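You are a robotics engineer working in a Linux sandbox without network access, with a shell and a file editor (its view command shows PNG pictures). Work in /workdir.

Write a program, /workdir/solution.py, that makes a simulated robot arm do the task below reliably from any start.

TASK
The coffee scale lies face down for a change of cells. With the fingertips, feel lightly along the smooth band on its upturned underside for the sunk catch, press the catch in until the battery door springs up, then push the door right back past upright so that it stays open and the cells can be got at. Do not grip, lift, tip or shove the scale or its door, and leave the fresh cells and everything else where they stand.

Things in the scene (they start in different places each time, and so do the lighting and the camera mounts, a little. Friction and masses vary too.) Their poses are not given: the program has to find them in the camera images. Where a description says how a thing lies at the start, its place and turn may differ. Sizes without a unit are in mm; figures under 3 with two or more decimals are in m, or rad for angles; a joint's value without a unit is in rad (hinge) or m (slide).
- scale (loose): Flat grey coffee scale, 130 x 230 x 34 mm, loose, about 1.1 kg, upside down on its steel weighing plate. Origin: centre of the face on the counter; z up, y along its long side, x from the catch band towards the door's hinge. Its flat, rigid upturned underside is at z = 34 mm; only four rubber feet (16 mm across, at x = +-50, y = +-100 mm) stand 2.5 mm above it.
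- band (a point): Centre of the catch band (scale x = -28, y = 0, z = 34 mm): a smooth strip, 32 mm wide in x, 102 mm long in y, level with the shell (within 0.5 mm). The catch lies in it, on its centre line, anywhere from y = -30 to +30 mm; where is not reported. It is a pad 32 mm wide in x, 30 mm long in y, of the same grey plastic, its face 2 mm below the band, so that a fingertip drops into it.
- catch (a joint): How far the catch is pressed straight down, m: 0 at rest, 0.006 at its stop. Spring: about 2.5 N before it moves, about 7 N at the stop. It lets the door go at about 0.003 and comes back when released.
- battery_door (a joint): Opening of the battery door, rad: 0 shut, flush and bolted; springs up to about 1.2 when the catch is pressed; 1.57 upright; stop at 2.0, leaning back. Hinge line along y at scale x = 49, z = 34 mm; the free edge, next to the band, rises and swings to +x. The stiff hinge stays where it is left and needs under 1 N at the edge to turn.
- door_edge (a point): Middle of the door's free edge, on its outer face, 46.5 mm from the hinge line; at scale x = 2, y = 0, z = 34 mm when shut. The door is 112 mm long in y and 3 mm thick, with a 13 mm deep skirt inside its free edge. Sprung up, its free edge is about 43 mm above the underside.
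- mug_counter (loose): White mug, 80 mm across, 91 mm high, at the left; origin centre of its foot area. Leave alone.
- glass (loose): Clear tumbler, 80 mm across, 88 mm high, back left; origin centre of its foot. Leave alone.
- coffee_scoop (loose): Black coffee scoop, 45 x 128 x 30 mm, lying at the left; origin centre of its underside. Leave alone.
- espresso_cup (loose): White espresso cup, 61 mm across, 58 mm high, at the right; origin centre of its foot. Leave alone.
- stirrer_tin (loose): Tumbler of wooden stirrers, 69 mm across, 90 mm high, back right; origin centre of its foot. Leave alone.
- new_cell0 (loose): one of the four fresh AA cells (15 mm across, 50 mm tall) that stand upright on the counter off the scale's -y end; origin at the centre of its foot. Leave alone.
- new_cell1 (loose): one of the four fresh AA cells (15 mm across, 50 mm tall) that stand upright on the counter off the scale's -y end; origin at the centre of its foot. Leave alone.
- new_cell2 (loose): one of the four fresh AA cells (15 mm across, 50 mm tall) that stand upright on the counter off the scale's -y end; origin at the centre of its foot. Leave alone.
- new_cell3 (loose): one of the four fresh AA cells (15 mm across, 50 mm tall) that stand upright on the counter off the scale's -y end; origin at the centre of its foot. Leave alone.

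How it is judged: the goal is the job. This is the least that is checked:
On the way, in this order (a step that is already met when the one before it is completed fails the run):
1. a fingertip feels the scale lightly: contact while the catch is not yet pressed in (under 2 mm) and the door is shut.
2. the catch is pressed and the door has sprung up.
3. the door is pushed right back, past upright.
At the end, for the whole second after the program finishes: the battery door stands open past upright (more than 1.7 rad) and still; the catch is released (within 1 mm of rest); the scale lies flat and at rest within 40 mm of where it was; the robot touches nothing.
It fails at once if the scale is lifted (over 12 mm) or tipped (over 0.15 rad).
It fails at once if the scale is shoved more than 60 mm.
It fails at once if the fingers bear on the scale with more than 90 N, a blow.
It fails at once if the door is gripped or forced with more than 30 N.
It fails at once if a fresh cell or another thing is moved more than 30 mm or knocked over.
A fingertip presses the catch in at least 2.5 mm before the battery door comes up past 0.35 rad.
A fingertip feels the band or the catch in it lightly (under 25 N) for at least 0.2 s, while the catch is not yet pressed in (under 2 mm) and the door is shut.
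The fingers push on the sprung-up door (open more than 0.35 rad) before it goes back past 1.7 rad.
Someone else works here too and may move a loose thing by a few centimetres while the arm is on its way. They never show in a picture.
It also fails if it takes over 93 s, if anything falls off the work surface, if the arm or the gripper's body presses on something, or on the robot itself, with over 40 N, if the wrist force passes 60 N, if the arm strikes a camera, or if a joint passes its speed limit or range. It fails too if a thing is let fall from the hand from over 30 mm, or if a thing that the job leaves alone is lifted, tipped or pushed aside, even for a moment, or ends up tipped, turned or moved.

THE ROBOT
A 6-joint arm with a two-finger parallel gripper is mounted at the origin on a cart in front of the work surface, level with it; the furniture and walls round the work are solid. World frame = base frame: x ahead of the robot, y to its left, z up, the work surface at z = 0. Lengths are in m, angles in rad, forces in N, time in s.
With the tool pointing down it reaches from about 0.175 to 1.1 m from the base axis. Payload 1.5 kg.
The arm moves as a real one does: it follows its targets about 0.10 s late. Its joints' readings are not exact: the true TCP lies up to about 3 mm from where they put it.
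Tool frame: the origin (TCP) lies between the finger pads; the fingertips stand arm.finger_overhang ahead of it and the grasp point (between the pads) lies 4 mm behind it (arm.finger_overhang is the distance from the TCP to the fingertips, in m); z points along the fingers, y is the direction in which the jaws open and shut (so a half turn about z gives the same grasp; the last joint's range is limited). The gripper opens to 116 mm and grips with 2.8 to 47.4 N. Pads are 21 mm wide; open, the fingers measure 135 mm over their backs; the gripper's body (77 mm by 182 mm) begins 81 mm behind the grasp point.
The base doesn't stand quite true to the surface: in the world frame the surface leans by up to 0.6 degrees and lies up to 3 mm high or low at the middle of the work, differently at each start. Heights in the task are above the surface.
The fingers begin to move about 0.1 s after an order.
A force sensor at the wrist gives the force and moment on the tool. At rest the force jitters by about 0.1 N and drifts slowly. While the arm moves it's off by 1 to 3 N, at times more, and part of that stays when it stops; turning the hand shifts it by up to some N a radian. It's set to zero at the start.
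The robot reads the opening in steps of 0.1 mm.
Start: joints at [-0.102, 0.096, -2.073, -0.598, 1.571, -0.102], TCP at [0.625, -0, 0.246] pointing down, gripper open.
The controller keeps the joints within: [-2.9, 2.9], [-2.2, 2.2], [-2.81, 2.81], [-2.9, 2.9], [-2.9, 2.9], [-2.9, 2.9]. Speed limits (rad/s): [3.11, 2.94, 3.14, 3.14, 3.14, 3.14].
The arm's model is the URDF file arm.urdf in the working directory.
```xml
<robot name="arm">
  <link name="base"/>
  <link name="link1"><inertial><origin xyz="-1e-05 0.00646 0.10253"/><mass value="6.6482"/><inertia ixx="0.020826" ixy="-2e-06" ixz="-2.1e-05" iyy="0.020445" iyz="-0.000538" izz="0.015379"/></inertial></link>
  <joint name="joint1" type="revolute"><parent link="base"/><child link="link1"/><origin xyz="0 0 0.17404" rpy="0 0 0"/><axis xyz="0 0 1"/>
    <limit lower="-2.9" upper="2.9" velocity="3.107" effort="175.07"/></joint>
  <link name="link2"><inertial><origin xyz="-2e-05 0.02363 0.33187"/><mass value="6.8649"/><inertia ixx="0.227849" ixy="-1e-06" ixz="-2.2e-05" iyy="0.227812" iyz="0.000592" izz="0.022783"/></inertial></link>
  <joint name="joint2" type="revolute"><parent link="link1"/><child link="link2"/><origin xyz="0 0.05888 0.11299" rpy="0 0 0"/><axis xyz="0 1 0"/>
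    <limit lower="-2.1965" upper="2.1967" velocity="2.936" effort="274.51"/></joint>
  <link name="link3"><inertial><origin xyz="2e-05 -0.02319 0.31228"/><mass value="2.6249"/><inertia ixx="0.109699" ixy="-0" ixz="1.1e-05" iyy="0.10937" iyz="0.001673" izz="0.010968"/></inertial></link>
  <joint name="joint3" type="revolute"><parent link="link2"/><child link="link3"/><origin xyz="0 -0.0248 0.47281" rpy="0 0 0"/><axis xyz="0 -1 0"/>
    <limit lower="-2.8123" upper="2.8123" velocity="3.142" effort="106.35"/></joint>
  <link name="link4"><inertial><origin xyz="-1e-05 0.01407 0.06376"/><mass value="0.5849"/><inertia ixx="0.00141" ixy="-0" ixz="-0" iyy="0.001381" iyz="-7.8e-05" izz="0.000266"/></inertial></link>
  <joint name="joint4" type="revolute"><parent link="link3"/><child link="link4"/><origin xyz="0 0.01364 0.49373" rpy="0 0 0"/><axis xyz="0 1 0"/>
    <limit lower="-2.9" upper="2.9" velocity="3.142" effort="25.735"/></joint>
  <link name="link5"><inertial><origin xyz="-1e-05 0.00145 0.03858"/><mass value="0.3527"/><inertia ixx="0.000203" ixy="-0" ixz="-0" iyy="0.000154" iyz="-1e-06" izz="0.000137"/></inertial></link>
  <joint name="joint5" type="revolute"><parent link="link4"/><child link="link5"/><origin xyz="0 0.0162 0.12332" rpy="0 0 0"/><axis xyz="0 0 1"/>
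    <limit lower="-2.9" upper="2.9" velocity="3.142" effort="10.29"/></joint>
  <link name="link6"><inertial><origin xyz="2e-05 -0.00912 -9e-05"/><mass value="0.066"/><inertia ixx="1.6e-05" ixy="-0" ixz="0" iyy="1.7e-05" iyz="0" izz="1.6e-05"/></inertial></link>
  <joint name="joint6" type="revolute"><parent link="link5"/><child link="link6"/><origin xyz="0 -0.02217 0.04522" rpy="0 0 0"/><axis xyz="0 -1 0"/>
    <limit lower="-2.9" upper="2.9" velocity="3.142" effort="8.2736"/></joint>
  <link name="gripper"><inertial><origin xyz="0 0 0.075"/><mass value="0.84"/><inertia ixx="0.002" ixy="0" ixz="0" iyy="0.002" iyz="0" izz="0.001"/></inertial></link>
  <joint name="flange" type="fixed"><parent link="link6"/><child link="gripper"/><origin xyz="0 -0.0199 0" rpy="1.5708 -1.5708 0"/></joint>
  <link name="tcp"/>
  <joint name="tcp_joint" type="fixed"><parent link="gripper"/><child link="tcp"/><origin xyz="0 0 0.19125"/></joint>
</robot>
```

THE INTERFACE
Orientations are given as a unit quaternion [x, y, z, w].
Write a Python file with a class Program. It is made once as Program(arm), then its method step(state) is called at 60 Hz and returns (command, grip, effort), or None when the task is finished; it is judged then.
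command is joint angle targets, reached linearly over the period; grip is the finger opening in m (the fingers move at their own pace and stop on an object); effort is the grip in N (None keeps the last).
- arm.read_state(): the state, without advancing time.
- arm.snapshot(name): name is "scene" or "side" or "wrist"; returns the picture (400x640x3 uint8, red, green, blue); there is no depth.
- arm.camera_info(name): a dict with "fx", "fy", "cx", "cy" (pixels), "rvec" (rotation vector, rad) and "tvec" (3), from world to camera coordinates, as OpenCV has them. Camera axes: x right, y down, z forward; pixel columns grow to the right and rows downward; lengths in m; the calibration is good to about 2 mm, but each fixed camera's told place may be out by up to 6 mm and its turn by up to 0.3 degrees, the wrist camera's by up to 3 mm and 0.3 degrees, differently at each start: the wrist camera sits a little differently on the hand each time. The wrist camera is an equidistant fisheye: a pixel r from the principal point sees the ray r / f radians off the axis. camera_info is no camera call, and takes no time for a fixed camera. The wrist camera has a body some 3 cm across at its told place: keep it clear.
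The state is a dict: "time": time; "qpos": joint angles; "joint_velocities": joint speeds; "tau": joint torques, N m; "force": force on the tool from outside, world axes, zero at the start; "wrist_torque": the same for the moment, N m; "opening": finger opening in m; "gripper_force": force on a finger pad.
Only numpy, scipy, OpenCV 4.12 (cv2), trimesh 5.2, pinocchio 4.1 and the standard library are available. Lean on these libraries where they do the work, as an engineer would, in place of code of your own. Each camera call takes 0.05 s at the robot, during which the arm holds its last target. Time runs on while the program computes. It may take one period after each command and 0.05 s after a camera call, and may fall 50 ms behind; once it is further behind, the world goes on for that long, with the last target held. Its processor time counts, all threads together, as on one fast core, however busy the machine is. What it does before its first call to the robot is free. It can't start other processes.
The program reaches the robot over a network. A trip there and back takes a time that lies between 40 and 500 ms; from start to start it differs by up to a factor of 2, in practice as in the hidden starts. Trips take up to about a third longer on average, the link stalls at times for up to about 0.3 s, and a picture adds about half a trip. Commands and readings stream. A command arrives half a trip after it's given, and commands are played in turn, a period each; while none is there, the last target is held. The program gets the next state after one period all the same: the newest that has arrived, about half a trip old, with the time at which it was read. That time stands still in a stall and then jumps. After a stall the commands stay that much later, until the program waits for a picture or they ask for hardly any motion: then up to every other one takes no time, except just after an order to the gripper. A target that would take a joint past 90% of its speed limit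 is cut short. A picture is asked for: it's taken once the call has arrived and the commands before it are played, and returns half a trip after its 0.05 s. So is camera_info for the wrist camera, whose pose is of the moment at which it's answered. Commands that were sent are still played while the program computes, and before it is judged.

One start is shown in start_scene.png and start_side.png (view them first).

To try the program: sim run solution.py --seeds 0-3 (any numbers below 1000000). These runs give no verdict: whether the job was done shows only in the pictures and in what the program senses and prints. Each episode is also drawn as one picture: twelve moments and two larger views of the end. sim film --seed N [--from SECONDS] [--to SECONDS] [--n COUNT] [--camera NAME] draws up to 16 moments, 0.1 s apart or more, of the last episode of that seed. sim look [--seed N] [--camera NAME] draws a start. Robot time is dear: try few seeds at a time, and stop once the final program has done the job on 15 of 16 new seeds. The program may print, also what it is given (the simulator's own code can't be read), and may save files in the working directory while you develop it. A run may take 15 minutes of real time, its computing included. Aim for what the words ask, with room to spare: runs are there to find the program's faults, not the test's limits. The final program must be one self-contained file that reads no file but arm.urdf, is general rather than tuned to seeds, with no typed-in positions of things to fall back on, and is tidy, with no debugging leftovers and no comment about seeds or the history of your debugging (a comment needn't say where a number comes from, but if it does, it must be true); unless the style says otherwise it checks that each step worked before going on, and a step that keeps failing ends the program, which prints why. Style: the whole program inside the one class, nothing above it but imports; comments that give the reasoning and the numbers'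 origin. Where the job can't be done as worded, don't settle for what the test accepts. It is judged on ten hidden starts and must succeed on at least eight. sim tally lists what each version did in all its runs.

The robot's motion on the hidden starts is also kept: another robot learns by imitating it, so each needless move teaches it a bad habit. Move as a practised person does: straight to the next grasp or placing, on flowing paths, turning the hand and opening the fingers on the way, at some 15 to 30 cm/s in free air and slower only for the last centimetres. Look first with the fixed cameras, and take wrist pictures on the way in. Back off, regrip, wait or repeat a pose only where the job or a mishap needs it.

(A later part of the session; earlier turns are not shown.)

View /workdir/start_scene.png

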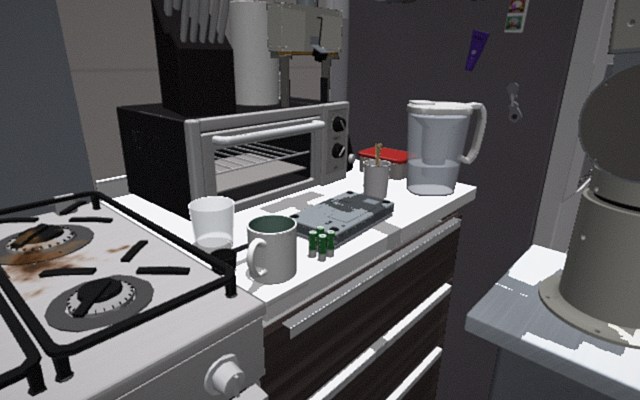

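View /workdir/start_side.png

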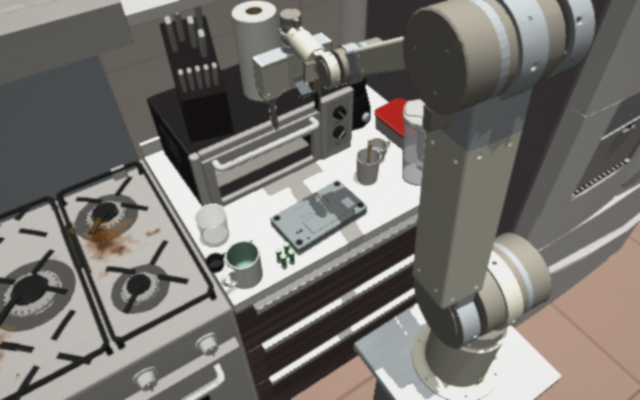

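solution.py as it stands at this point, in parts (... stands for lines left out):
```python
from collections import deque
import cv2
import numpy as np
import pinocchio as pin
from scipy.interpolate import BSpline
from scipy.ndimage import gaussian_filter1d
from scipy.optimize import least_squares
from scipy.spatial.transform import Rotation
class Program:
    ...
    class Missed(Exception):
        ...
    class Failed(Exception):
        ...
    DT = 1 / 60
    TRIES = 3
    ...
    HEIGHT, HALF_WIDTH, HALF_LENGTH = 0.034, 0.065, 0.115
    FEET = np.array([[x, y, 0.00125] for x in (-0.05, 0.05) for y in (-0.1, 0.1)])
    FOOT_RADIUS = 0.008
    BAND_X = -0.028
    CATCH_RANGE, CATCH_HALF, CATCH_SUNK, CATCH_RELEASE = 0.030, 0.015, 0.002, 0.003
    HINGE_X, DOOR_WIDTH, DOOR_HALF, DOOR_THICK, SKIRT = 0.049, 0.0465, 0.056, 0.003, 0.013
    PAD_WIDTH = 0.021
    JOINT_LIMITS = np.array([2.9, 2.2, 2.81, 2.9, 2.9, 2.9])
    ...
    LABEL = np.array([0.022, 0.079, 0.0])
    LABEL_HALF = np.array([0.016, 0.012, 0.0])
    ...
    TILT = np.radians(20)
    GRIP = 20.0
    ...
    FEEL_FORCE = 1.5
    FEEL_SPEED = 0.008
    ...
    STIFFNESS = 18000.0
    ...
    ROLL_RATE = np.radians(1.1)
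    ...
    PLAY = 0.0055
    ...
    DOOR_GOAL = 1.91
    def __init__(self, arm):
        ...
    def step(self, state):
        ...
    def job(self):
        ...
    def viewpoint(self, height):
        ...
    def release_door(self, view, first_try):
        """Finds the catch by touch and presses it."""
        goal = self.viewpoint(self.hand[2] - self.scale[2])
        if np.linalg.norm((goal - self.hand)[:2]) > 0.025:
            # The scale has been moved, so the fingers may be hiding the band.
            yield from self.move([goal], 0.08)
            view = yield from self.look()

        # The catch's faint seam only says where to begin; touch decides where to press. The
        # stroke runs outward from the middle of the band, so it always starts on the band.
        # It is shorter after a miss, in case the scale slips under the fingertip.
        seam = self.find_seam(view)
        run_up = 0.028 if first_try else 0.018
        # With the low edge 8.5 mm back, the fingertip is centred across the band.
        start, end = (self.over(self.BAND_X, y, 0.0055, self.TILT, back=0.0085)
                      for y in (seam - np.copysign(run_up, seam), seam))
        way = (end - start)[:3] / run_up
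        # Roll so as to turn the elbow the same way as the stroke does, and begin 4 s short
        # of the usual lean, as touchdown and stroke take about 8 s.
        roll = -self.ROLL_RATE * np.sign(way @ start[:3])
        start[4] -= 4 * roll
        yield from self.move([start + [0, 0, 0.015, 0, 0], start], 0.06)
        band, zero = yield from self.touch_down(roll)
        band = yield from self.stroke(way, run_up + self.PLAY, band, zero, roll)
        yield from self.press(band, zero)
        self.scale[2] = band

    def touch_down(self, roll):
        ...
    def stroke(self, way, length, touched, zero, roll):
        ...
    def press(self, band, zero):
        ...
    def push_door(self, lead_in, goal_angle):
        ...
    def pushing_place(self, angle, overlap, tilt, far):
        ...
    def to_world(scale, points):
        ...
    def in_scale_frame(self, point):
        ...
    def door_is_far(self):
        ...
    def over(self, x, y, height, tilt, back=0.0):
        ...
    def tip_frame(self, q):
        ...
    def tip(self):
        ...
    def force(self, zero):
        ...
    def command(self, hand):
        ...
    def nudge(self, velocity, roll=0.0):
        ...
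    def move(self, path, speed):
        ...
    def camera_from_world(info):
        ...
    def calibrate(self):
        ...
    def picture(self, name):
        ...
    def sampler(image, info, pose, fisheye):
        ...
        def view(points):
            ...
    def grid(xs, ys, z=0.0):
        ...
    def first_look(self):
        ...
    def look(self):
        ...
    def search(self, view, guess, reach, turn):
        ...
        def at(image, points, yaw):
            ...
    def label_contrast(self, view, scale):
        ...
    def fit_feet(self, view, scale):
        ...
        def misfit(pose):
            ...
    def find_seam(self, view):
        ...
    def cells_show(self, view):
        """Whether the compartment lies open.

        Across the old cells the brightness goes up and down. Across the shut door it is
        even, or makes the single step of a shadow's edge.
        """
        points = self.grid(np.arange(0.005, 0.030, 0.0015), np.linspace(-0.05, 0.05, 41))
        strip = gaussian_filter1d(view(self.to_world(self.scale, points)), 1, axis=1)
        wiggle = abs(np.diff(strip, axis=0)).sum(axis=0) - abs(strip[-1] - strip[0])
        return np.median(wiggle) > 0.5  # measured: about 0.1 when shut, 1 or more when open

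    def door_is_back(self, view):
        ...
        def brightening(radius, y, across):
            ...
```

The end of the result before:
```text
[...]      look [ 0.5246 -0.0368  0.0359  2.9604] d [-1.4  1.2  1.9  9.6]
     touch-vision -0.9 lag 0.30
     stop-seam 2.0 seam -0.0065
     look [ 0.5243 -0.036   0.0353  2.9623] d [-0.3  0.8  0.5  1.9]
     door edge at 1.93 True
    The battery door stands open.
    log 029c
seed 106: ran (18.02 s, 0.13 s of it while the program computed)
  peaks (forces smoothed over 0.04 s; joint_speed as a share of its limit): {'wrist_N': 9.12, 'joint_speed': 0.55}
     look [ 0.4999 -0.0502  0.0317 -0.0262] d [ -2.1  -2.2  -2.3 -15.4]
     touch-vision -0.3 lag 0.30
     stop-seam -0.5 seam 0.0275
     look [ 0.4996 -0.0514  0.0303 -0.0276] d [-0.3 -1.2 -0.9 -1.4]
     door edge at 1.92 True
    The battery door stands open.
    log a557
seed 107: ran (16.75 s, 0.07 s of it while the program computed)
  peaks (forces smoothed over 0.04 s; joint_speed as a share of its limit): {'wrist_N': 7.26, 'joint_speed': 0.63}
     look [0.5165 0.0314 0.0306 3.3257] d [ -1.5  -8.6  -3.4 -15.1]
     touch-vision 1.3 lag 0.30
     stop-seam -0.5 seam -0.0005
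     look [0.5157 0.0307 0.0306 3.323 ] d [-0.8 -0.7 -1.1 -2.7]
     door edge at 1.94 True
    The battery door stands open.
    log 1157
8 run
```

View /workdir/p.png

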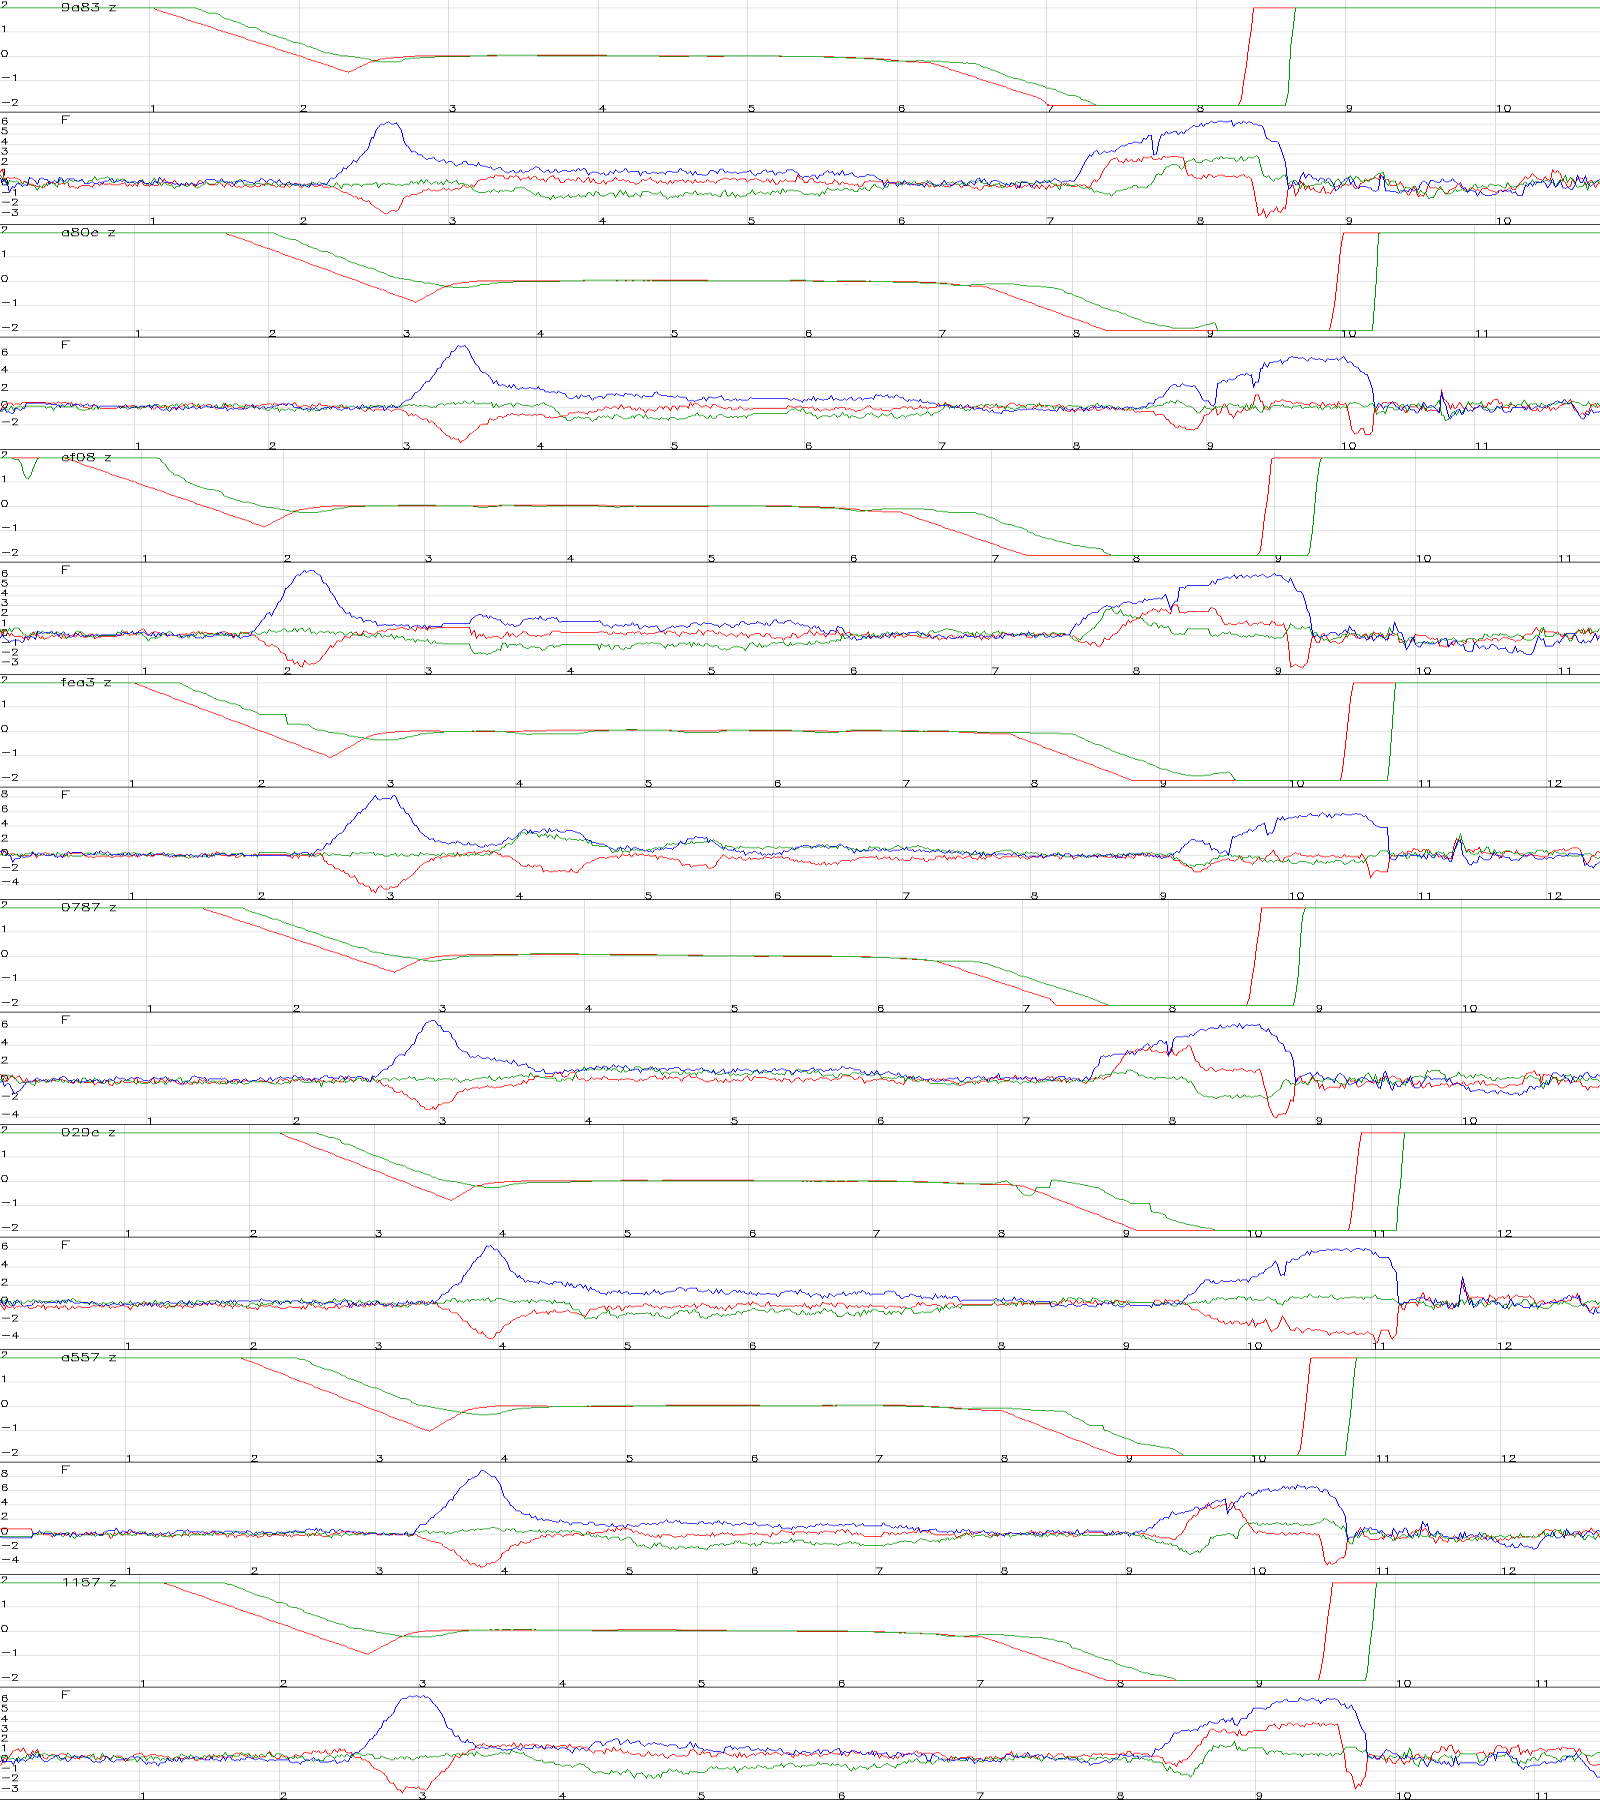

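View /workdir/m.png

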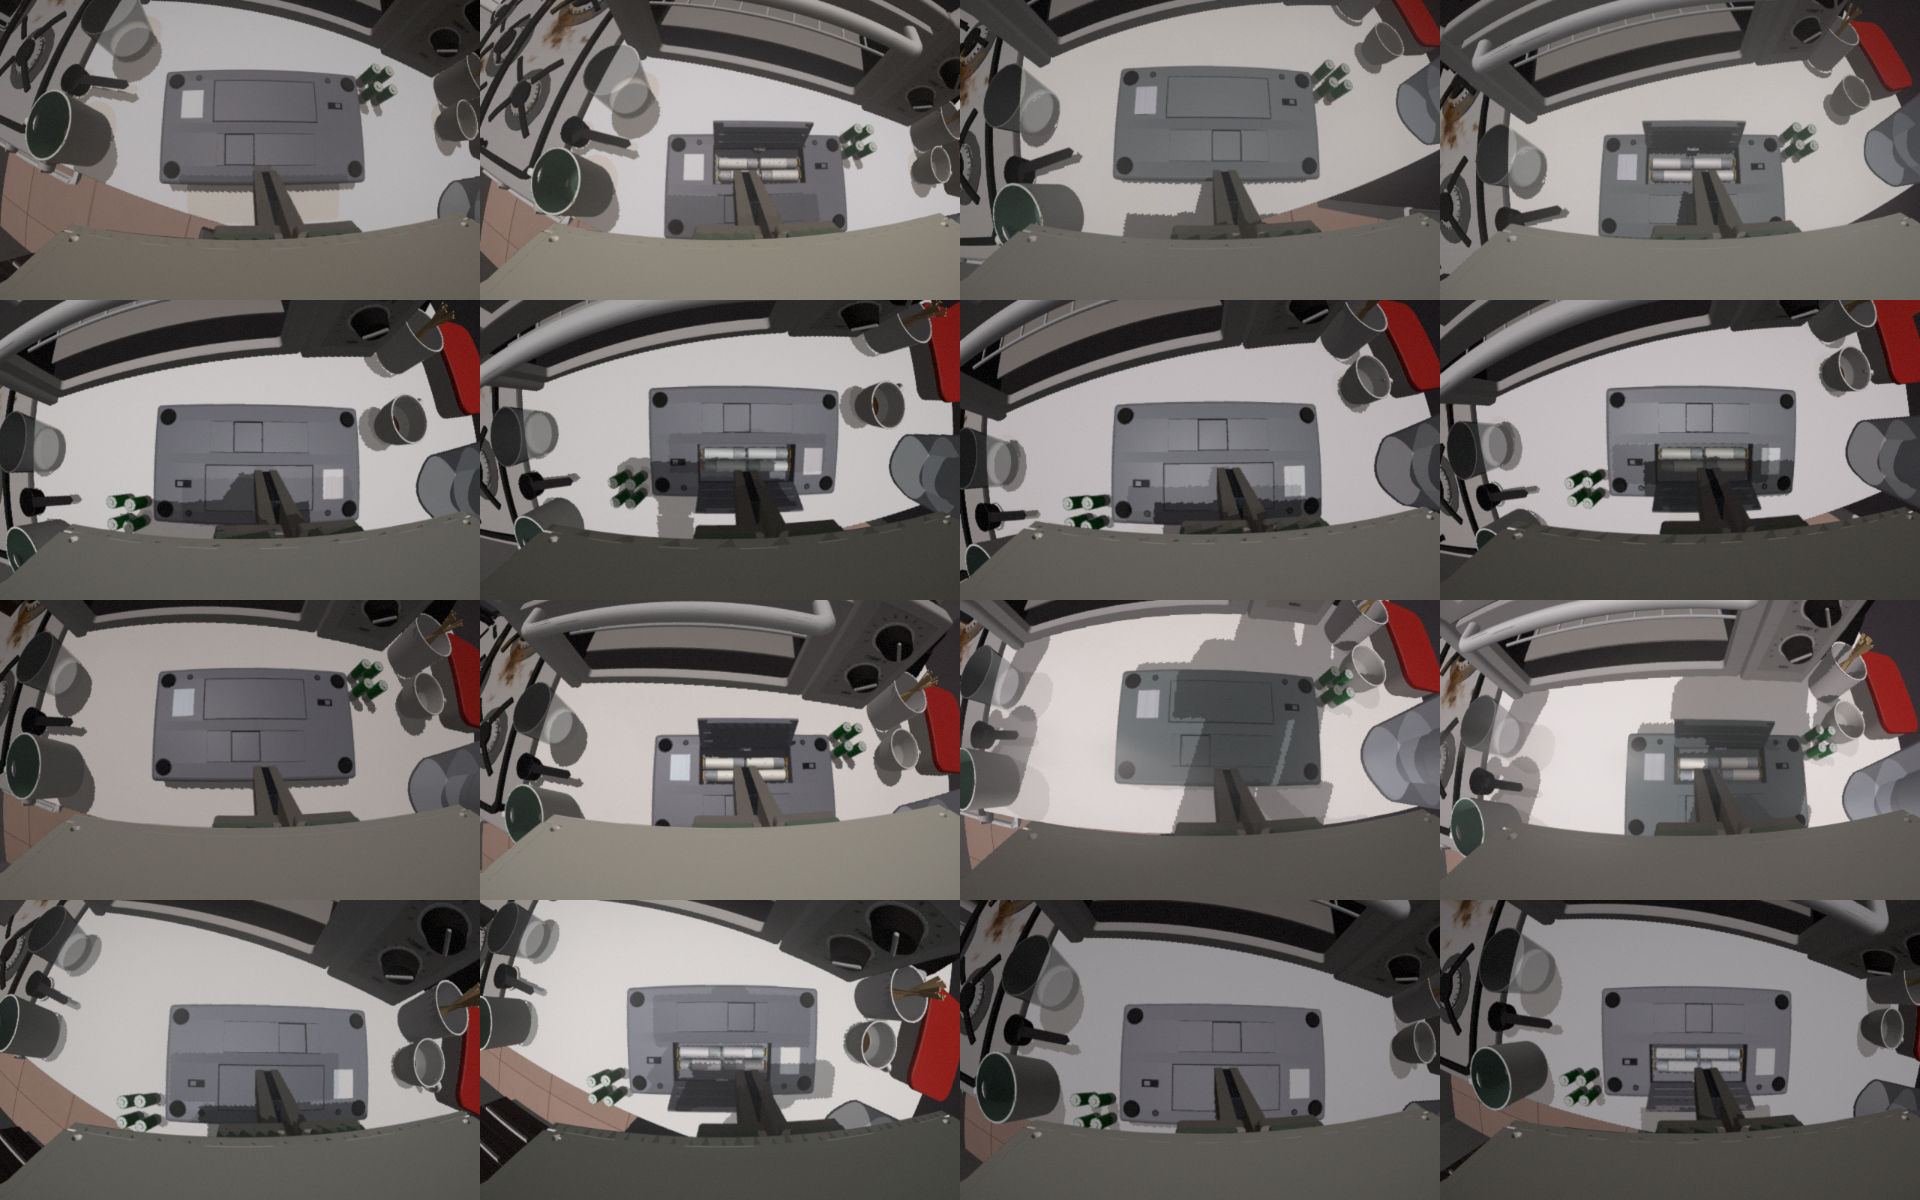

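```bash
cd /workdir; cat > dev/t6.py <<'E'
exec(open('dev/t3.py').read().split("p=P(A())")[0])
import glob
p=P(A())
pts=np.array([[.049,yy,zz] for yy in(-.091,.091) for zz in np.arange(-.19,-.09,.01)]+[[.0915,-.0186,-.18]])
for f in glob.glob('dev/log/*'):
    log=pickle.load(open(f,'rb'))[0];c=[];tip=[]
    for l in log:
        T=p.tip_frame(l['qpos']);W=pts@T.rotation.T+T.translation;c.append(np.hypot(W[:,0]-.612,W[:,2]-.195).min()-.009)
    v=np.linalg.norm(np.diff([l['cmd'][:3] for l in log],axis=0),axis=1).max()*60
    print(f,round(min(c),3),log[np.argmin(c)]['tag'],'vmax %.2f'%v)
E
python3 dev/t6.py
sed -i 's/self.over(self.BAND_X, y, 0.0055, self.TILT/self.over(self.BAND_X, y, 0.006, self.TILT/; s/# measured: about 0.1 when shut, 1 or more when open/# measured: up to about 0.2 shut, from about 1 open/' solution.py; cat solution.py
```

```text
dev/log/fea3.pkl 0.014 push vmax 0.30
dev/log/a80e.pkl 0.025 push vmax 0.30
dev/log/9a83.pkl 0.06 push vmax 0.30
dev/log/029c.pkl 0.027 push vmax 0.30
dev/log/7f23.pkl 0.054 back vmax 0.32
dev/log/1157.pkl 0.037 down vmax 0.30
dev/log/f02e.pkl 0.043 back vmax 0.32
dev/log/7242.pkl 0.03 push vmax 0.32
dev/log/5b09.pkl 0.044 back vmax 0.32
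dev/log/84b4.pkl 0.078 down vmax 0.32
dev/log/a557.pkl 0.069 push vmax 0.30
dev/log/a062.pkl 0.021 push vmax 0.30
dev/log/39d2.pkl 0.09 push vmax 0.30
dev/log/bf01.pkl 0.033 push vmax 0.32
dev/log/cf08.pkl 0.043 push vmax 0.30
dev/log/0787.pkl 0.057 push vmax 0.30
dev/log/1dd8.pkl 0.062 down vmax 0.32
from collections import deque

import cv2
import numpy as np
import pinocchio as pin
from scipy.interpolate import BSpline
from scipy.ndimage import gaussian_filter1d
from scipy.optimize import least_squares
from scipy.spatial.transform import Rotation


class Program:
    """Feels along the scale's band for the catch, presses it and pushes the door back.

    The closed fingers serve as one fingertip. A hand pose is (x, y, z, yaw, tilt): the
    place of the fingertip's lowest edge, the turn about the vertical, and how far the
    hand leans back towards the robot. A scale pose is (x, y, z, yaw) of the middle of
    its upturned underside. Units are m, rad, N and s. The steps are generators that
    yield one command per period.
    """

    class Missed(Exception):
        """A step did not work, but may on another try."""

    class Failed(Exception):
        """The job can't go on."""

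    DT = 1 / 60
    TRIES = 3

    # From the task's description. The feet are given at half their height, where the
    # middle of their outline lies from any angle.
    HEIGHT, HALF_WIDTH, HALF_LENGTH = 0.034, 0.065, 0.115
    FEET = np.array([[x, y, 0.00125] for x in (-0.05, 0.05) for y in (-0.1, 0.1)])
    FOOT_RADIUS = 0.008
    BAND_X = -0.028
    CATCH_RANGE, CATCH_HALF, CATCH_SUNK, CATCH_RELEASE = 0.030, 0.015, 0.002, 0.003
    HINGE_X, DOOR_WIDTH, DOOR_HALF, DOOR_THICK, SKIRT = 0.049, 0.0465, 0.056, 0.003, 0.013
    PAD_WIDTH = 0.021
    JOINT_LIMITS = np.array([2.9, 2.2, 2.81, 2.9, 2.9, 2.9])

    # The white label, measured in a wrist picture. It tells the scale's ends apart.
    LABEL = np.array([0.022, 0.079, 0.0])
    LABEL_HALF = np.array([0.016, 0.012, 0.0])

    # Leaning back keeps the gripper's body and camera off the oven behind the scale.
    TILT = np.radians(20)
    GRIP = 20.0

    # The scale was measured to slip at about 3 N and the pads grip well, so the whole
    # contact force, drag included, is kept to half of that.
    FEEL_FORCE = 1.5
    FEEL_SPEED = 0.008
    # A little over the measured 12 to 15 N/mm, so that height corrections don't overshoot.
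    STIFFNESS = 18000.0
    # Joints that crawl or reverse stick and then jump, by about 0.5 mm at the fingertip.
    # Rolling the hand slowly about the fingertip keeps them all turning one way.
    ROLL_RATE = np.radians(1.1)
    # The 30 mm catch leaves the closed fingertips about 6 mm of play each way.
    PLAY = 0.0055

    # Just short of the stop at 2.0, since pushing against that would shove the scale.
    DOOR_GOAL = 1.91

    def __init__(self, arm):
        self.arm = arm
        self.model = pin.buildModelFromUrdf("arm.urdf")
        self.data = self.model.createData()
        self.tcp = self.model.getFrameId("tcp")
        self.tip_offset = np.array([-self.PAD_WIDTH / 2, 0, arm.finger_overhang])
        self.state = arm.read_state()
        self.q = self.state["qpos"].copy()
        self.hand = np.r_[self.tip(), 0, 0]
        self.forces = deque([self.state["force"]], maxlen=45)
        self.script = self.job()

    def step(self, state):
        if state["time"] > self.state["time"]:  # a stalled link repeats its last reading
            self.forces.append(state["force"])
        self.state = state
        try:
            return next(self.script, None)
        except self.Failed as why:
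            print("Stopped:", why)
            return None

    # ------------------------------------------------------------------ the job

    def job(self):
        self.calibrate()
        self.scale = self.first_look()
        goal = self.viewpoint(0.04)
        # Back first: the hand starts over the oven and its handle.
        yield from self.move([self.hand + [-0.12, 0, 0, 0, 0], goal + [0, 0, 0.10, 0, 0], goal], 0.16)

        pushes = 0
        for attempt in range(self.TRIES + 1):
            try:
                view = yield from self.look()
                door_is_up = attempt > 0 and self.cells_show(view)
                if door_is_up and self.door_is_back(view):
                    print("The battery door stands open.")
                    return
                if attempt == self.TRIES:
                    break
                if door_is_up:
                    # Come down over the band, clear of the door.
                    lead_in = [self.over(self.BAND_X, 0, z, self.hand[4]) for z in (0.09, 0.06, 0.02)]
                else:
                    yield from self.release_door(view, first_try=attempt == 0)
                    # Straight up at first: the catch follows the fingertip, which would drag it.
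                    lead_in = [self.hand + [0, 0, z, 0, 0] for z in (0.005, 0.010, 0.016)]
                # A push that fell short is made a little longer.
                yield from self.push_door(lead_in, self.DOOR_GOAL + 0.06 * pushes)
                pushes += 1
            except self.Missed as why:
                print("Missed:", why)
                above = np.r_[self.hand[:2], self.scale[2] + 0.07, self.hand[3:]]
                yield from self.move([above, above, self.viewpoint(0.07)], 0.08)
        raise self.Failed(f"the door is not seen to stand open after {self.TRIES} tries")

    def viewpoint(self, height):
        """Just short of the band, where the fingers hide neither it nor the scale's feet."""
        return self.over(self.BAND_X, 0, height, self.TILT, back=0.040 if self.door_is_far() else 0.055)

    def release_door(self, view, first_try):
        """Finds the catch by touch and presses it."""
        goal = self.viewpoint(self.hand[2] - self.scale[2])
        if np.linalg.norm((goal - self.hand)[:2]) > 0.025:
            # The scale has been moved, so the fingers may be hiding the band.
            yield from self.move([goal], 0.08)
            view = yield from self.look()

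        # The catch's faint seam only says where to begin; touch decides where to press. The
        # stroke runs outward from the middle of the band, so it always starts on the band.
        # It is shorter after a miss, in case the scale slips under the fingertip.
        seam = self.find_seam(view)
        run_up = 0.028 if first_try else 0.018
        # With the low edge 8.5 mm back, the fingertip is centred across the band.
        start, end = (self.over(self.BAND_X, y, 0.006, self.TILT, back=0.0085)
                      for y in (seam - np.copysign(run_up, seam), seam))
        way = (end - start)[:3] / run_up
        # Roll so as to turn the elbow the same way as the stroke does, and begin 4 s short
        # of the usual lean, as touchdown and stroke take about 8 s.
        roll = -self.ROLL_RATE * np.sign(way @ start[:3])
        start[4] -= 4 * roll
        yield from self.move([start + [0, 0, 0.015, 0, 0], start], 0.06)
        band, zero = yield from self.touch_down(roll)
        band = yield from self.stroke(way, run_up + self.PLAY, band, zero, roll)
        yield from self.press(band, zero)
        self.scale[2] = band

    def touch_down(self, roll):
        """Creeps down to the first touch. Returns its height and the force sensor's zero.

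        The wrist camera's place, and so the band's height, is only good to about 3 mm.
        """
        zero = np.median(self.forces, axis=0)
        elapsed = 0.0
        while self.hand[2] > self.scale[2] - 0.006:
            yield self.nudge([0, 0, -self.creep], roll)
            elapsed += self.DT
            # Readings from the faster approach are not to be trusted to a newton.
            steady = elapsed > self.lag + 0.6
            if steady:
                zero = np.median(list(self.forces)[:-12], axis=0)
            load = self.force(zero)[2]
            if load > (1.5 if steady else 5.0):
                return self.tip()[2] + load / self.STIFFNESS, zero
        raise self.Missed("the fingertip did not meet the band")

    def stroke(self, way, length, touched, zero, roll):
        """Slides lightly along the band until the fingertip drops. Returns the band's height.

        Heights and places are taken from the joint readings that come with each force
        reading, so the link's delay can't make the loop swing. The fingertip is never sent
        further than PLAY past the last place where it felt the band: it then halts about
        the middle of the catch, and never runs into the far wall.
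        """
        start = self.hand[:3]
        band = level = touched
        felt_to = speed = 0.0
        for elapsed in np.arange(0, 9, self.DT):
            tip, force = self.tip(), self.force(zero)
            place = (tip - start) @ way
            load = np.hypot(max(force[2], 0), max(-force @ way, 0))
            # The surface's lean explains 0.3 mm over the stroke; 1.2 mm more is the catch.
            if tip[2] < max(band, touched - 0.0003) - 0.0012:
                return band
            if felt_to > length or band > touched + 0.001:
                break

            # After 3 mm without support, sink. The sensor is noisier then, and the band,
            # if it is there after all, gives a clear bump.
            sinking = place > felt_to + 0.003
            if load > (2.0 if sinking else 0.45 * self.FEEL_FORCE):
                sinking = False
                felt_to = max(felt_to, place)
                band += 0.15 * (tip[2] + load / self.STIFFNESS - band)
                level = band
            else:
                level += 0.15 * min(tip[2] - level, 0)
            height = level - self.FEEL_FORCE / self.STIFFNESS
            rise = -self.creep if sinking else np.clip((height - self.hand[2]) / 0.1, -0.002, 0.003)

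            # Only slide while the touch is light, and not before the touchdown has eased.
            light = elapsed > self.lag and load < 2 * self.FEEL_FORCE
            room = max(felt_to + self.PLAY - (self.hand[:3] - start) @ way, 0)
            speed = min(speed + 0.03 * self.DT, self.FEEL_SPEED * light, room / 0.08)
            yield self.nudge(speed * way + [0, 0, rise], roll)
        raise self.Missed("the fingertip did not drop into the catch")

    def press(self, band, zero):
        """Presses until the catch is felt to have gone in well past its release."""
        face = band - self.CATCH_SUNK
        bottom = face - 0.005  # 1 mm short of the catch's stop
        for _ in np.arange(0, 2 + self.lag, self.DT):
            load = self.force(zero)[2]
            travel = face - self.tip()[2] - load / self.STIFFNESS
            if load > 12:  # the spring gives 2.5 to 7 N, so this is something rigid
                break
            if travel > self.CATCH_RELEASE + 0.001 and load > 2.5:
                return
            yield self.nudge([0, 0, max((bottom - self.hand[2]) / 0.1, -0.006)])
        raise self.Missed("the catch did not go in")

    def push_door(self, lead_in, goal_angle):
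        """Sweeps the door back, then draws away to where the wrist camera sees it.

        The fingers meet the door's skirt, which rises as the door turns. They rise a little
        faster, or their friction would hold the door down and shove the scale instead.
        """
        far = self.door_is_far()
        y = self.in_scale_frame(self.hand[:3])[1]
        path = list(lead_in)
        for share in np.linspace(0, 1, 6):
            angle = 1.1 + share * (goal_angle - 1.1)  # from just before the sprung-up door
            # Pushing towards the oven needs the lean. Pulling away from it, the hand
            # straightens, so as not to lean on the door or fold the elbow too far.
            tilt = np.radians(20 + 8 * share if far else 14 - 8 * share)
            x, z = self.pushing_place(angle, 0.018 - 0.007 * share, tilt, far)
            path.append(self.over(x, y, z, tilt))
        yield from self.move(path, 0.05)
        clear = self.over(x - 0.018, y, z + 0.008, tilt)
        yield from self.move([clear, self.over(-0.015 if far else x - 0.018, y, 0.075, tilt)], 0.08)

    def pushing_place(self, angle, overlap, tilt, far):
        """Scale (x, z) of the fingertip's low edge that holds the door at `angle`.

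        The leading edge of the fingertip reaches `overlap` below the end of the skirt.
        """
        out = np.array([-np.cos(angle), np.sin(angle)])
        inward = np.array([-np.sin(angle), -np.cos(angle)])
        skirt = self.DOOR_WIDTH * out + self.SKIRT * inward
        z = skirt[1] - overlap
        if not far:  # the low edge leads, and the fingers' flank leans onto the skirt
            return self.HINGE_X + skirt[0] - overlap * np.tan(tilt), z
        # The high edge leads: either the flank meets the skirt or that edge meets the plate.
        at_skirt = skirt[0] + overlap * np.tan(tilt)
        at_plate = (self.DOOR_THICK - z * inward[1]) / inward[0]
        return (self.HINGE_X + min(at_skirt, at_plate) - self.PAD_WIDTH * np.cos(tilt),
                z - self.PAD_WIDTH * np.sin(tilt))

    # ----------------------------------------------------------------- geometry

    @staticmethod
    def to_world(scale, points):
        c, s = np.cos(scale[3]), np.sin(scale[3])
        return np.asarray(points) @ np.array([[c, s, 0], [-s, c, 0], [0, 0, 1]]) + scale[:3]

    def in_scale_frame(self, point):
        return self.to_world([0, 0, 0, -self.scale[3]], point - self.scale[:3])

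    def door_is_far(self):
        """Whether the door lies beyond the band, seen from the robot."""
        return np.cos(self.scale[3]) > 0

    def over(self, x, y, height, tilt, back=0.0):
        """Hand pose square to the scale, `back` nearer to the robot than the point given."""
        yaw = (self.scale[3] + np.pi / 2) % np.pi - np.pi / 2
        x -= back if self.door_is_far() else -back
        place = self.to_world(self.scale, [x, y, height])
        # Near the base, leaning back would fold the elbow to its limit.
        most = np.radians(np.interp(np.hypot(*place[:2]), [0.35, 0.45], [0, 30]))
        return np.r_[place, yaw, min(tilt, most)]

    def tip_frame(self, q):
        pin.framesForwardKinematics(self.model, self.data, q)
        return self.data.oMf[self.tcp] * pin.SE3(np.eye(3), self.tip_offset)

    def tip(self):
        return self.tip_frame(self.state["qpos"]).translation.copy()

    def force(self, zero):
        return np.mean(list(self.forces)[-4:], axis=0) - zero

    # ------------------------------------------------------------------- motion

    def command(self, hand):
        """Newton steps from the last joint targets to the given hand pose."""
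        turn = Rotation.from_euler("ZYX", [hand[3], -hand[4], np.pi]).as_matrix()
        tcp = hand[:3] - turn @ self.tip_offset
        for _ in range(2):
            now = self.tip_frame(self.q) * pin.SE3(np.eye(3), -self.tip_offset)
            jacobian = pin.computeFrameJacobian(
                self.model, self.data, self.q, self.tcp, pin.LOCAL_WORLD_ALIGNED)
            error = np.r_[tcp - now.translation, pin.log3(turn @ now.rotation.T)]
            self.q = self.q + np.linalg.solve(jacobian, error)
        if np.any(abs(self.q) > self.JOINT_LIMITS):
            raise self.Failed("the scale lies out of the arm's reach")
        self.hand = hand
        return self.q, 0.0, self.GRIP

    def nudge(self, velocity, roll=0.0):
        """One period's motion at the given velocity and rate of lean."""
        hand = self.hand + self.DT * np.r_[velocity, 0, roll]
        if abs(hand[4] - self.TILT) > max(np.radians(10), abs(self.hand[4] - self.TILT)):
            hand[4] = self.hand[4]  # a long search must not roll the hand into anything
        return self.command(hand)

    def move(self, path, speed):
        """Minimum-jerk run along the spline with control poses `path`, at a mean `speed`."""
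        points = np.array([self.hand, *path])
        degree = min(3, len(path))
        knots = np.r_[[0] * degree, np.linspace(0, 1, len(points) - degree + 1), [1] * degree]
        spline = BSpline(knots, points, degree)
        u = np.linspace(0, 1, 200)
        arc = np.r_[0, np.cumsum(np.linalg.norm(np.diff(spline(u)[:, :3], axis=0), axis=1))]
        ticks = round(max(arc[-1] / speed, 0.5) / self.DT)
        for t in np.arange(1, ticks + 1) / ticks:
            share = t ** 3 * (10 - 15 * t + 6 * t * t)
            yield self.command(spline(np.interp(share * arc[-1], arc, u)))

    # ------------------------------------------------------------------- vision

    @staticmethod
    def camera_from_world(info):
        return pin.SE3(cv2.Rodrigues(np.array(info["rvec"]))[0], np.array(info["tvec"]))

    def calibrate(self):
        """Notes the wrist camera's place on the hand, and times the link while asking."""
        before = self.arm.read_state()["time"]
        self.wrist_info = self.arm.camera_info("wrist")
        trip = self.arm.read_state()["time"] - before
        self.mount = self.camera_from_world(self.wrist_info) * self.tip_frame(self.q)
        # From command to reading: a trip, a third more on average, and the arm's own 0.1 s.
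        self.lag = np.clip(1.3 * trip + 0.1, 0.3, 0.75)
        # The arm runs on for `lag` after a touch; 0.6 mm of that makes under 10 N.
        self.creep = 0.0006 / self.lag

    def picture(self, name):
        """Takes a picture. Returns a function from world points to their log brightness."""
        image = self.arm.snapshot(name)
        if name == "wrist":
            info = self.wrist_info
            pose = self.mount * self.tip_frame(self.arm.read_state()["qpos"]).inverse()
        else:
            info = self.arm.camera_info(name)
            pose = self.camera_from_world(info)
        return self.sampler(image, info, pose, name == "wrist")

    @staticmethod
    def sampler(image, info, pose, fisheye):
        log = np.log(cv2.cvtColor(image, cv2.COLOR_RGB2GRAY).astype(np.float32) + 8)

        def view(points):
            x, y, z = np.moveaxis(points @ pose.rotation.T + pose.translation, -1, 0)
            r = np.hypot(x, y) + 1e-9
            gain = np.arctan2(r, z) / r if fisheye else 1 / z
            u = (info["fx"] * gain * x + info["cx"]).astype(np.float32)
            v = (info["fy"] * gain * y + info["cy"]).astype(np.float32)
            return cv2.remap(log, u, v, cv2.INTER_LINEAR, borderMode=cv2.BORDER_REPLICATE)

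        view.eye = pose.inverse().translation
        return view

    @staticmethod
    def grid(xs, ys, z=0.0):
        x, y = np.meshgrid(xs, ys, indexing="ij")
        return np.dstack([x, y, np.full_like(x, z)])

    def first_look(self):
        """Finds the scale, and which way round it lies, with the fixed cameras."""
        for name in ("side", "scene", "side"):
            view = self.picture(name)
            # The window is the free stretch of counter in front of the robot.
            scale = self.search(view, [0.5, 0, self.HEIGHT, 0], [0.16, 0.3], np.pi / 2)
            for pose in (scale, scale + [0, 0, 0, np.pi]):
                if self.label_contrast(view, pose) > 0.16:
                    return pose
        raise self.Failed("the fixed cameras don't show the scale")

    def look(self):
        """Corrects the scale's pose from a wrist picture, and returns the picture."""
        for _ in range(7):  # the arm is 0.1 s behind its targets
            yield self.command(self.hand)
        view = self.picture("wrist")
        self.scale = self.fit_feet(view, self.search(view, self.scale, [0.07, 0.07], 0.5))
        return view

    def search(self, view, guess, reach, turn):
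        """The pose near `guess` with dark spots at the feet and an outline on a lighter ground."""
        cell, pad = 0.002, 72
        nx, ny = (round(r / cell) for r in reach)
        xs = guess[0] + cell * np.arange(-nx - pad, nx + pad + 1)
        ys = guess[1] + cell * np.arange(-ny - pad, ny + pad + 1)
        top = cv2.GaussianBlur(view(self.grid(xs, ys, guess[2] + self.FEET[0, 2])), (0, 0), 1)
        # A foot is darker than nearly all of a ring round it. Ratios of brightness, capped,
        # let a foot in shadow count about as much as one in the light.
        ring = [np.roll(top, (round(5.5 * np.cos(a)), round(5.5 * np.sin(a))), (0, 1))
                for a in np.arange(8) * np.pi / 4]
        spots = np.sqrt(np.clip(np.sort(ring, axis=0)[1] - top, 0, 0.5))
        spots = cv2.GaussianBlur(spots, (0, 0), 1)
        marks = np.array([[-1, -0.5, 0], [-1, 0.5, 0], [1, -0.5, 0], [1, 0.5, 0],
                          [-0.4, -1, 0], [0.4, -1, 0], [-0.4, 1, 0], [0.4, 1, 0]])
        rim, outward = marks * [self.HALF_WIDTH, self.HALF_LENGTH, 0], 0.007 * np.trunc(marks)

        def at(image, points, yaw):
            cells = np.rint(self.to_world([0, 0, 0, yaw], points)[:, :2] / cell).astype(int) + pad
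            return np.array([image[i:i + 2 * nx + 1, j:j + 2 * ny + 1] for i, j in cells])

        best = -np.inf
        for yaw in guess[3] + np.arange(-turn, turn, 0.03):
            outline = np.clip(at(top, rim + outward, yaw) - at(top, rim - outward, yaw), 0, 0.3)
            score = at(spots, self.FEET, yaw).sum(axis=0) + 0.4 * outline.sum(axis=0)
            _, peak, _, (j, i) = cv2.minMaxLoc(score)
            if peak > best:
                best, scale = peak, np.array([xs[i + pad], ys[j + pad], guess[2], yaw])
        return scale

    def label_contrast(self, view, scale):
        """How much brighter the label is than its surround; clipped, so shadows count little."""
        angles = np.arange(32) * np.pi / 16
        square = np.c_[np.cos(angles), np.sin(angles), 0 * angles]
        square /= abs(square).max(axis=1, keepdims=True)
        rims = np.array([square * (self.LABEL_HALF + gap) for gap in (-0.005, 0.005)])
        inside, outside = view(self.to_world(scale, self.LABEL + rims))
        return np.mean(np.clip(inside - outside, -0.25, 0.25))

    def fit_feet(self, view, scale):
        """Fits the pose, height included, to the outlines of the feet that are in sight."""
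        angles = np.arange(24) * np.pi / 12
        spokes = np.c_[np.cos(angles), np.sin(angles), 0 * angles]
        terms = spokes + [0, 0, 1]
        radii = np.arange(0.003, 0.014, 0.0002)
        # Along each spoke the rim is the steepest brightening; a robust fit of
        # (shift x, shift y, radius) to those gives the foot's centre.
        seen, centres = [], []
        for foot in self.FEET:
            centre = self.to_world(scale, foot)
            for _ in range(2):
                rays = view(centre + spokes[:, None] * radii[:, None])
                rim = radii[gaussian_filter1d(rays, 3, axis=1, order=1).argmax(axis=1)]
                fit = least_squares(lambda p: terms @ p - rim, [0, 0, self.FOOT_RADIUS],
                                    loss="cauchy", f_scale=0.0004, max_nfev=10)
                centre = centre + [*fit.x[:2], 0]
            if np.mean(abs(fit.fun) < 0.0007) > 0.7 and abs(fit.x[2] - self.FOOT_RADIUS) < 0.0015:
                seen.append(foot)
                centres.append(centre)
        if len(seen) < 2:
            raise self.Missed("the scale's feet are not in sight")
        # The feet lie on these rays; their known spacing fixes how far along.
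        rays = np.array(centres) - view.eye

        def misfit(pose):
            feet = self.to_world(pose, seen) - view.eye
            return (feet - rays * feet[:, 2:] / rays[:, 2:])[:, :2].ravel()

        fit = least_squares(misfit, scale)
        if abs(fit.fun).max() > 0.002 or abs(fit.x[2] - self.HEIGHT) > 0.012:
            raise self.Missed("the spots seen don't fit the scale's feet")
        return fit.x

    def find_seam(self, view):
        """Scale y at which two faint seams cross the band, a catch's length apart."""
        step = 0.00025
        ys = np.arange(-0.05, 0.05, step)
        band = view(self.to_world(self.scale, self.grid(self.BAND_X + np.linspace(-0.013, 0.013, 27), ys)))
        seams = cv2.morphologyEx(band, cv2.MORPH_BLACKHAT, np.ones((1, 15)))
        seams = np.sqrt(gaussian_filter1d(np.median(seams, axis=0), 2))
        places = np.arange(-self.CATCH_RANGE - 0.001, self.CATCH_RANGE + 0.001, step)
        score = sum(np.interp(places + side * self.CATCH_HALF, ys, seams) for side in (-1, 1))
        return places[score.argmax()]

    def cells_show(self, view):
        """Whether the compartment lies open.

        Across the old cells the brightness goes up and down. Across the shut door it is
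        even, or makes the single step of a shadow's edge.
        """
        points = self.grid(np.arange(0.005, 0.030, 0.0015), np.linspace(-0.05, 0.05, 41))
        strip = gaussian_filter1d(view(self.to_world(self.scale, points)), 1, axis=1)
        wiggle = abs(np.diff(strip, axis=0)).sum(axis=0) - abs(strip[-1] - strip[0])
        return np.median(wiggle) > 0.5  # measured: up to about 0.2 shut, from about 1 open

    def door_is_back(self, view):
        """Whether a top corner of the door shows, against the counter, well past upright."""
        angles = np.arange(1.82, 2.05, 0.01)[:, None]

        def brightening(radius, y, across):
            """For each angle, the step in brightness across a line of points on the door."""
            points = np.dstack(np.broadcast_arrays(
                self.HINGE_X - radius * np.cos(angles), y, radius * np.sin(angles)))
            inner, outer = (view(self.to_world(self.scale, points + k * np.array(across))) for k in (-1, 1))
            return np.median(outer - inner, axis=1).clip(0, 0.4)

        score = 0
        for side in (-1, 1):
            # A line that runs on past the corner, like the counter's edge, is not the door.
            top = brightening(self.DOOR_WIDTH, side * np.linspace(0.040, 0.054, 8), [0.0012, 0, 0])
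            beyond = brightening(self.DOOR_WIDTH, side * np.linspace(0.059, 0.065, 4), [0.0012, 0, 0])
            flank = brightening(np.linspace(0.038, 0.045, 6), side * self.DOOR_HALF, [0, side * 0.002, 0])
            score = score + np.minimum((top - beyond).clip(0), flank)
        return score.max() > 0.12
```

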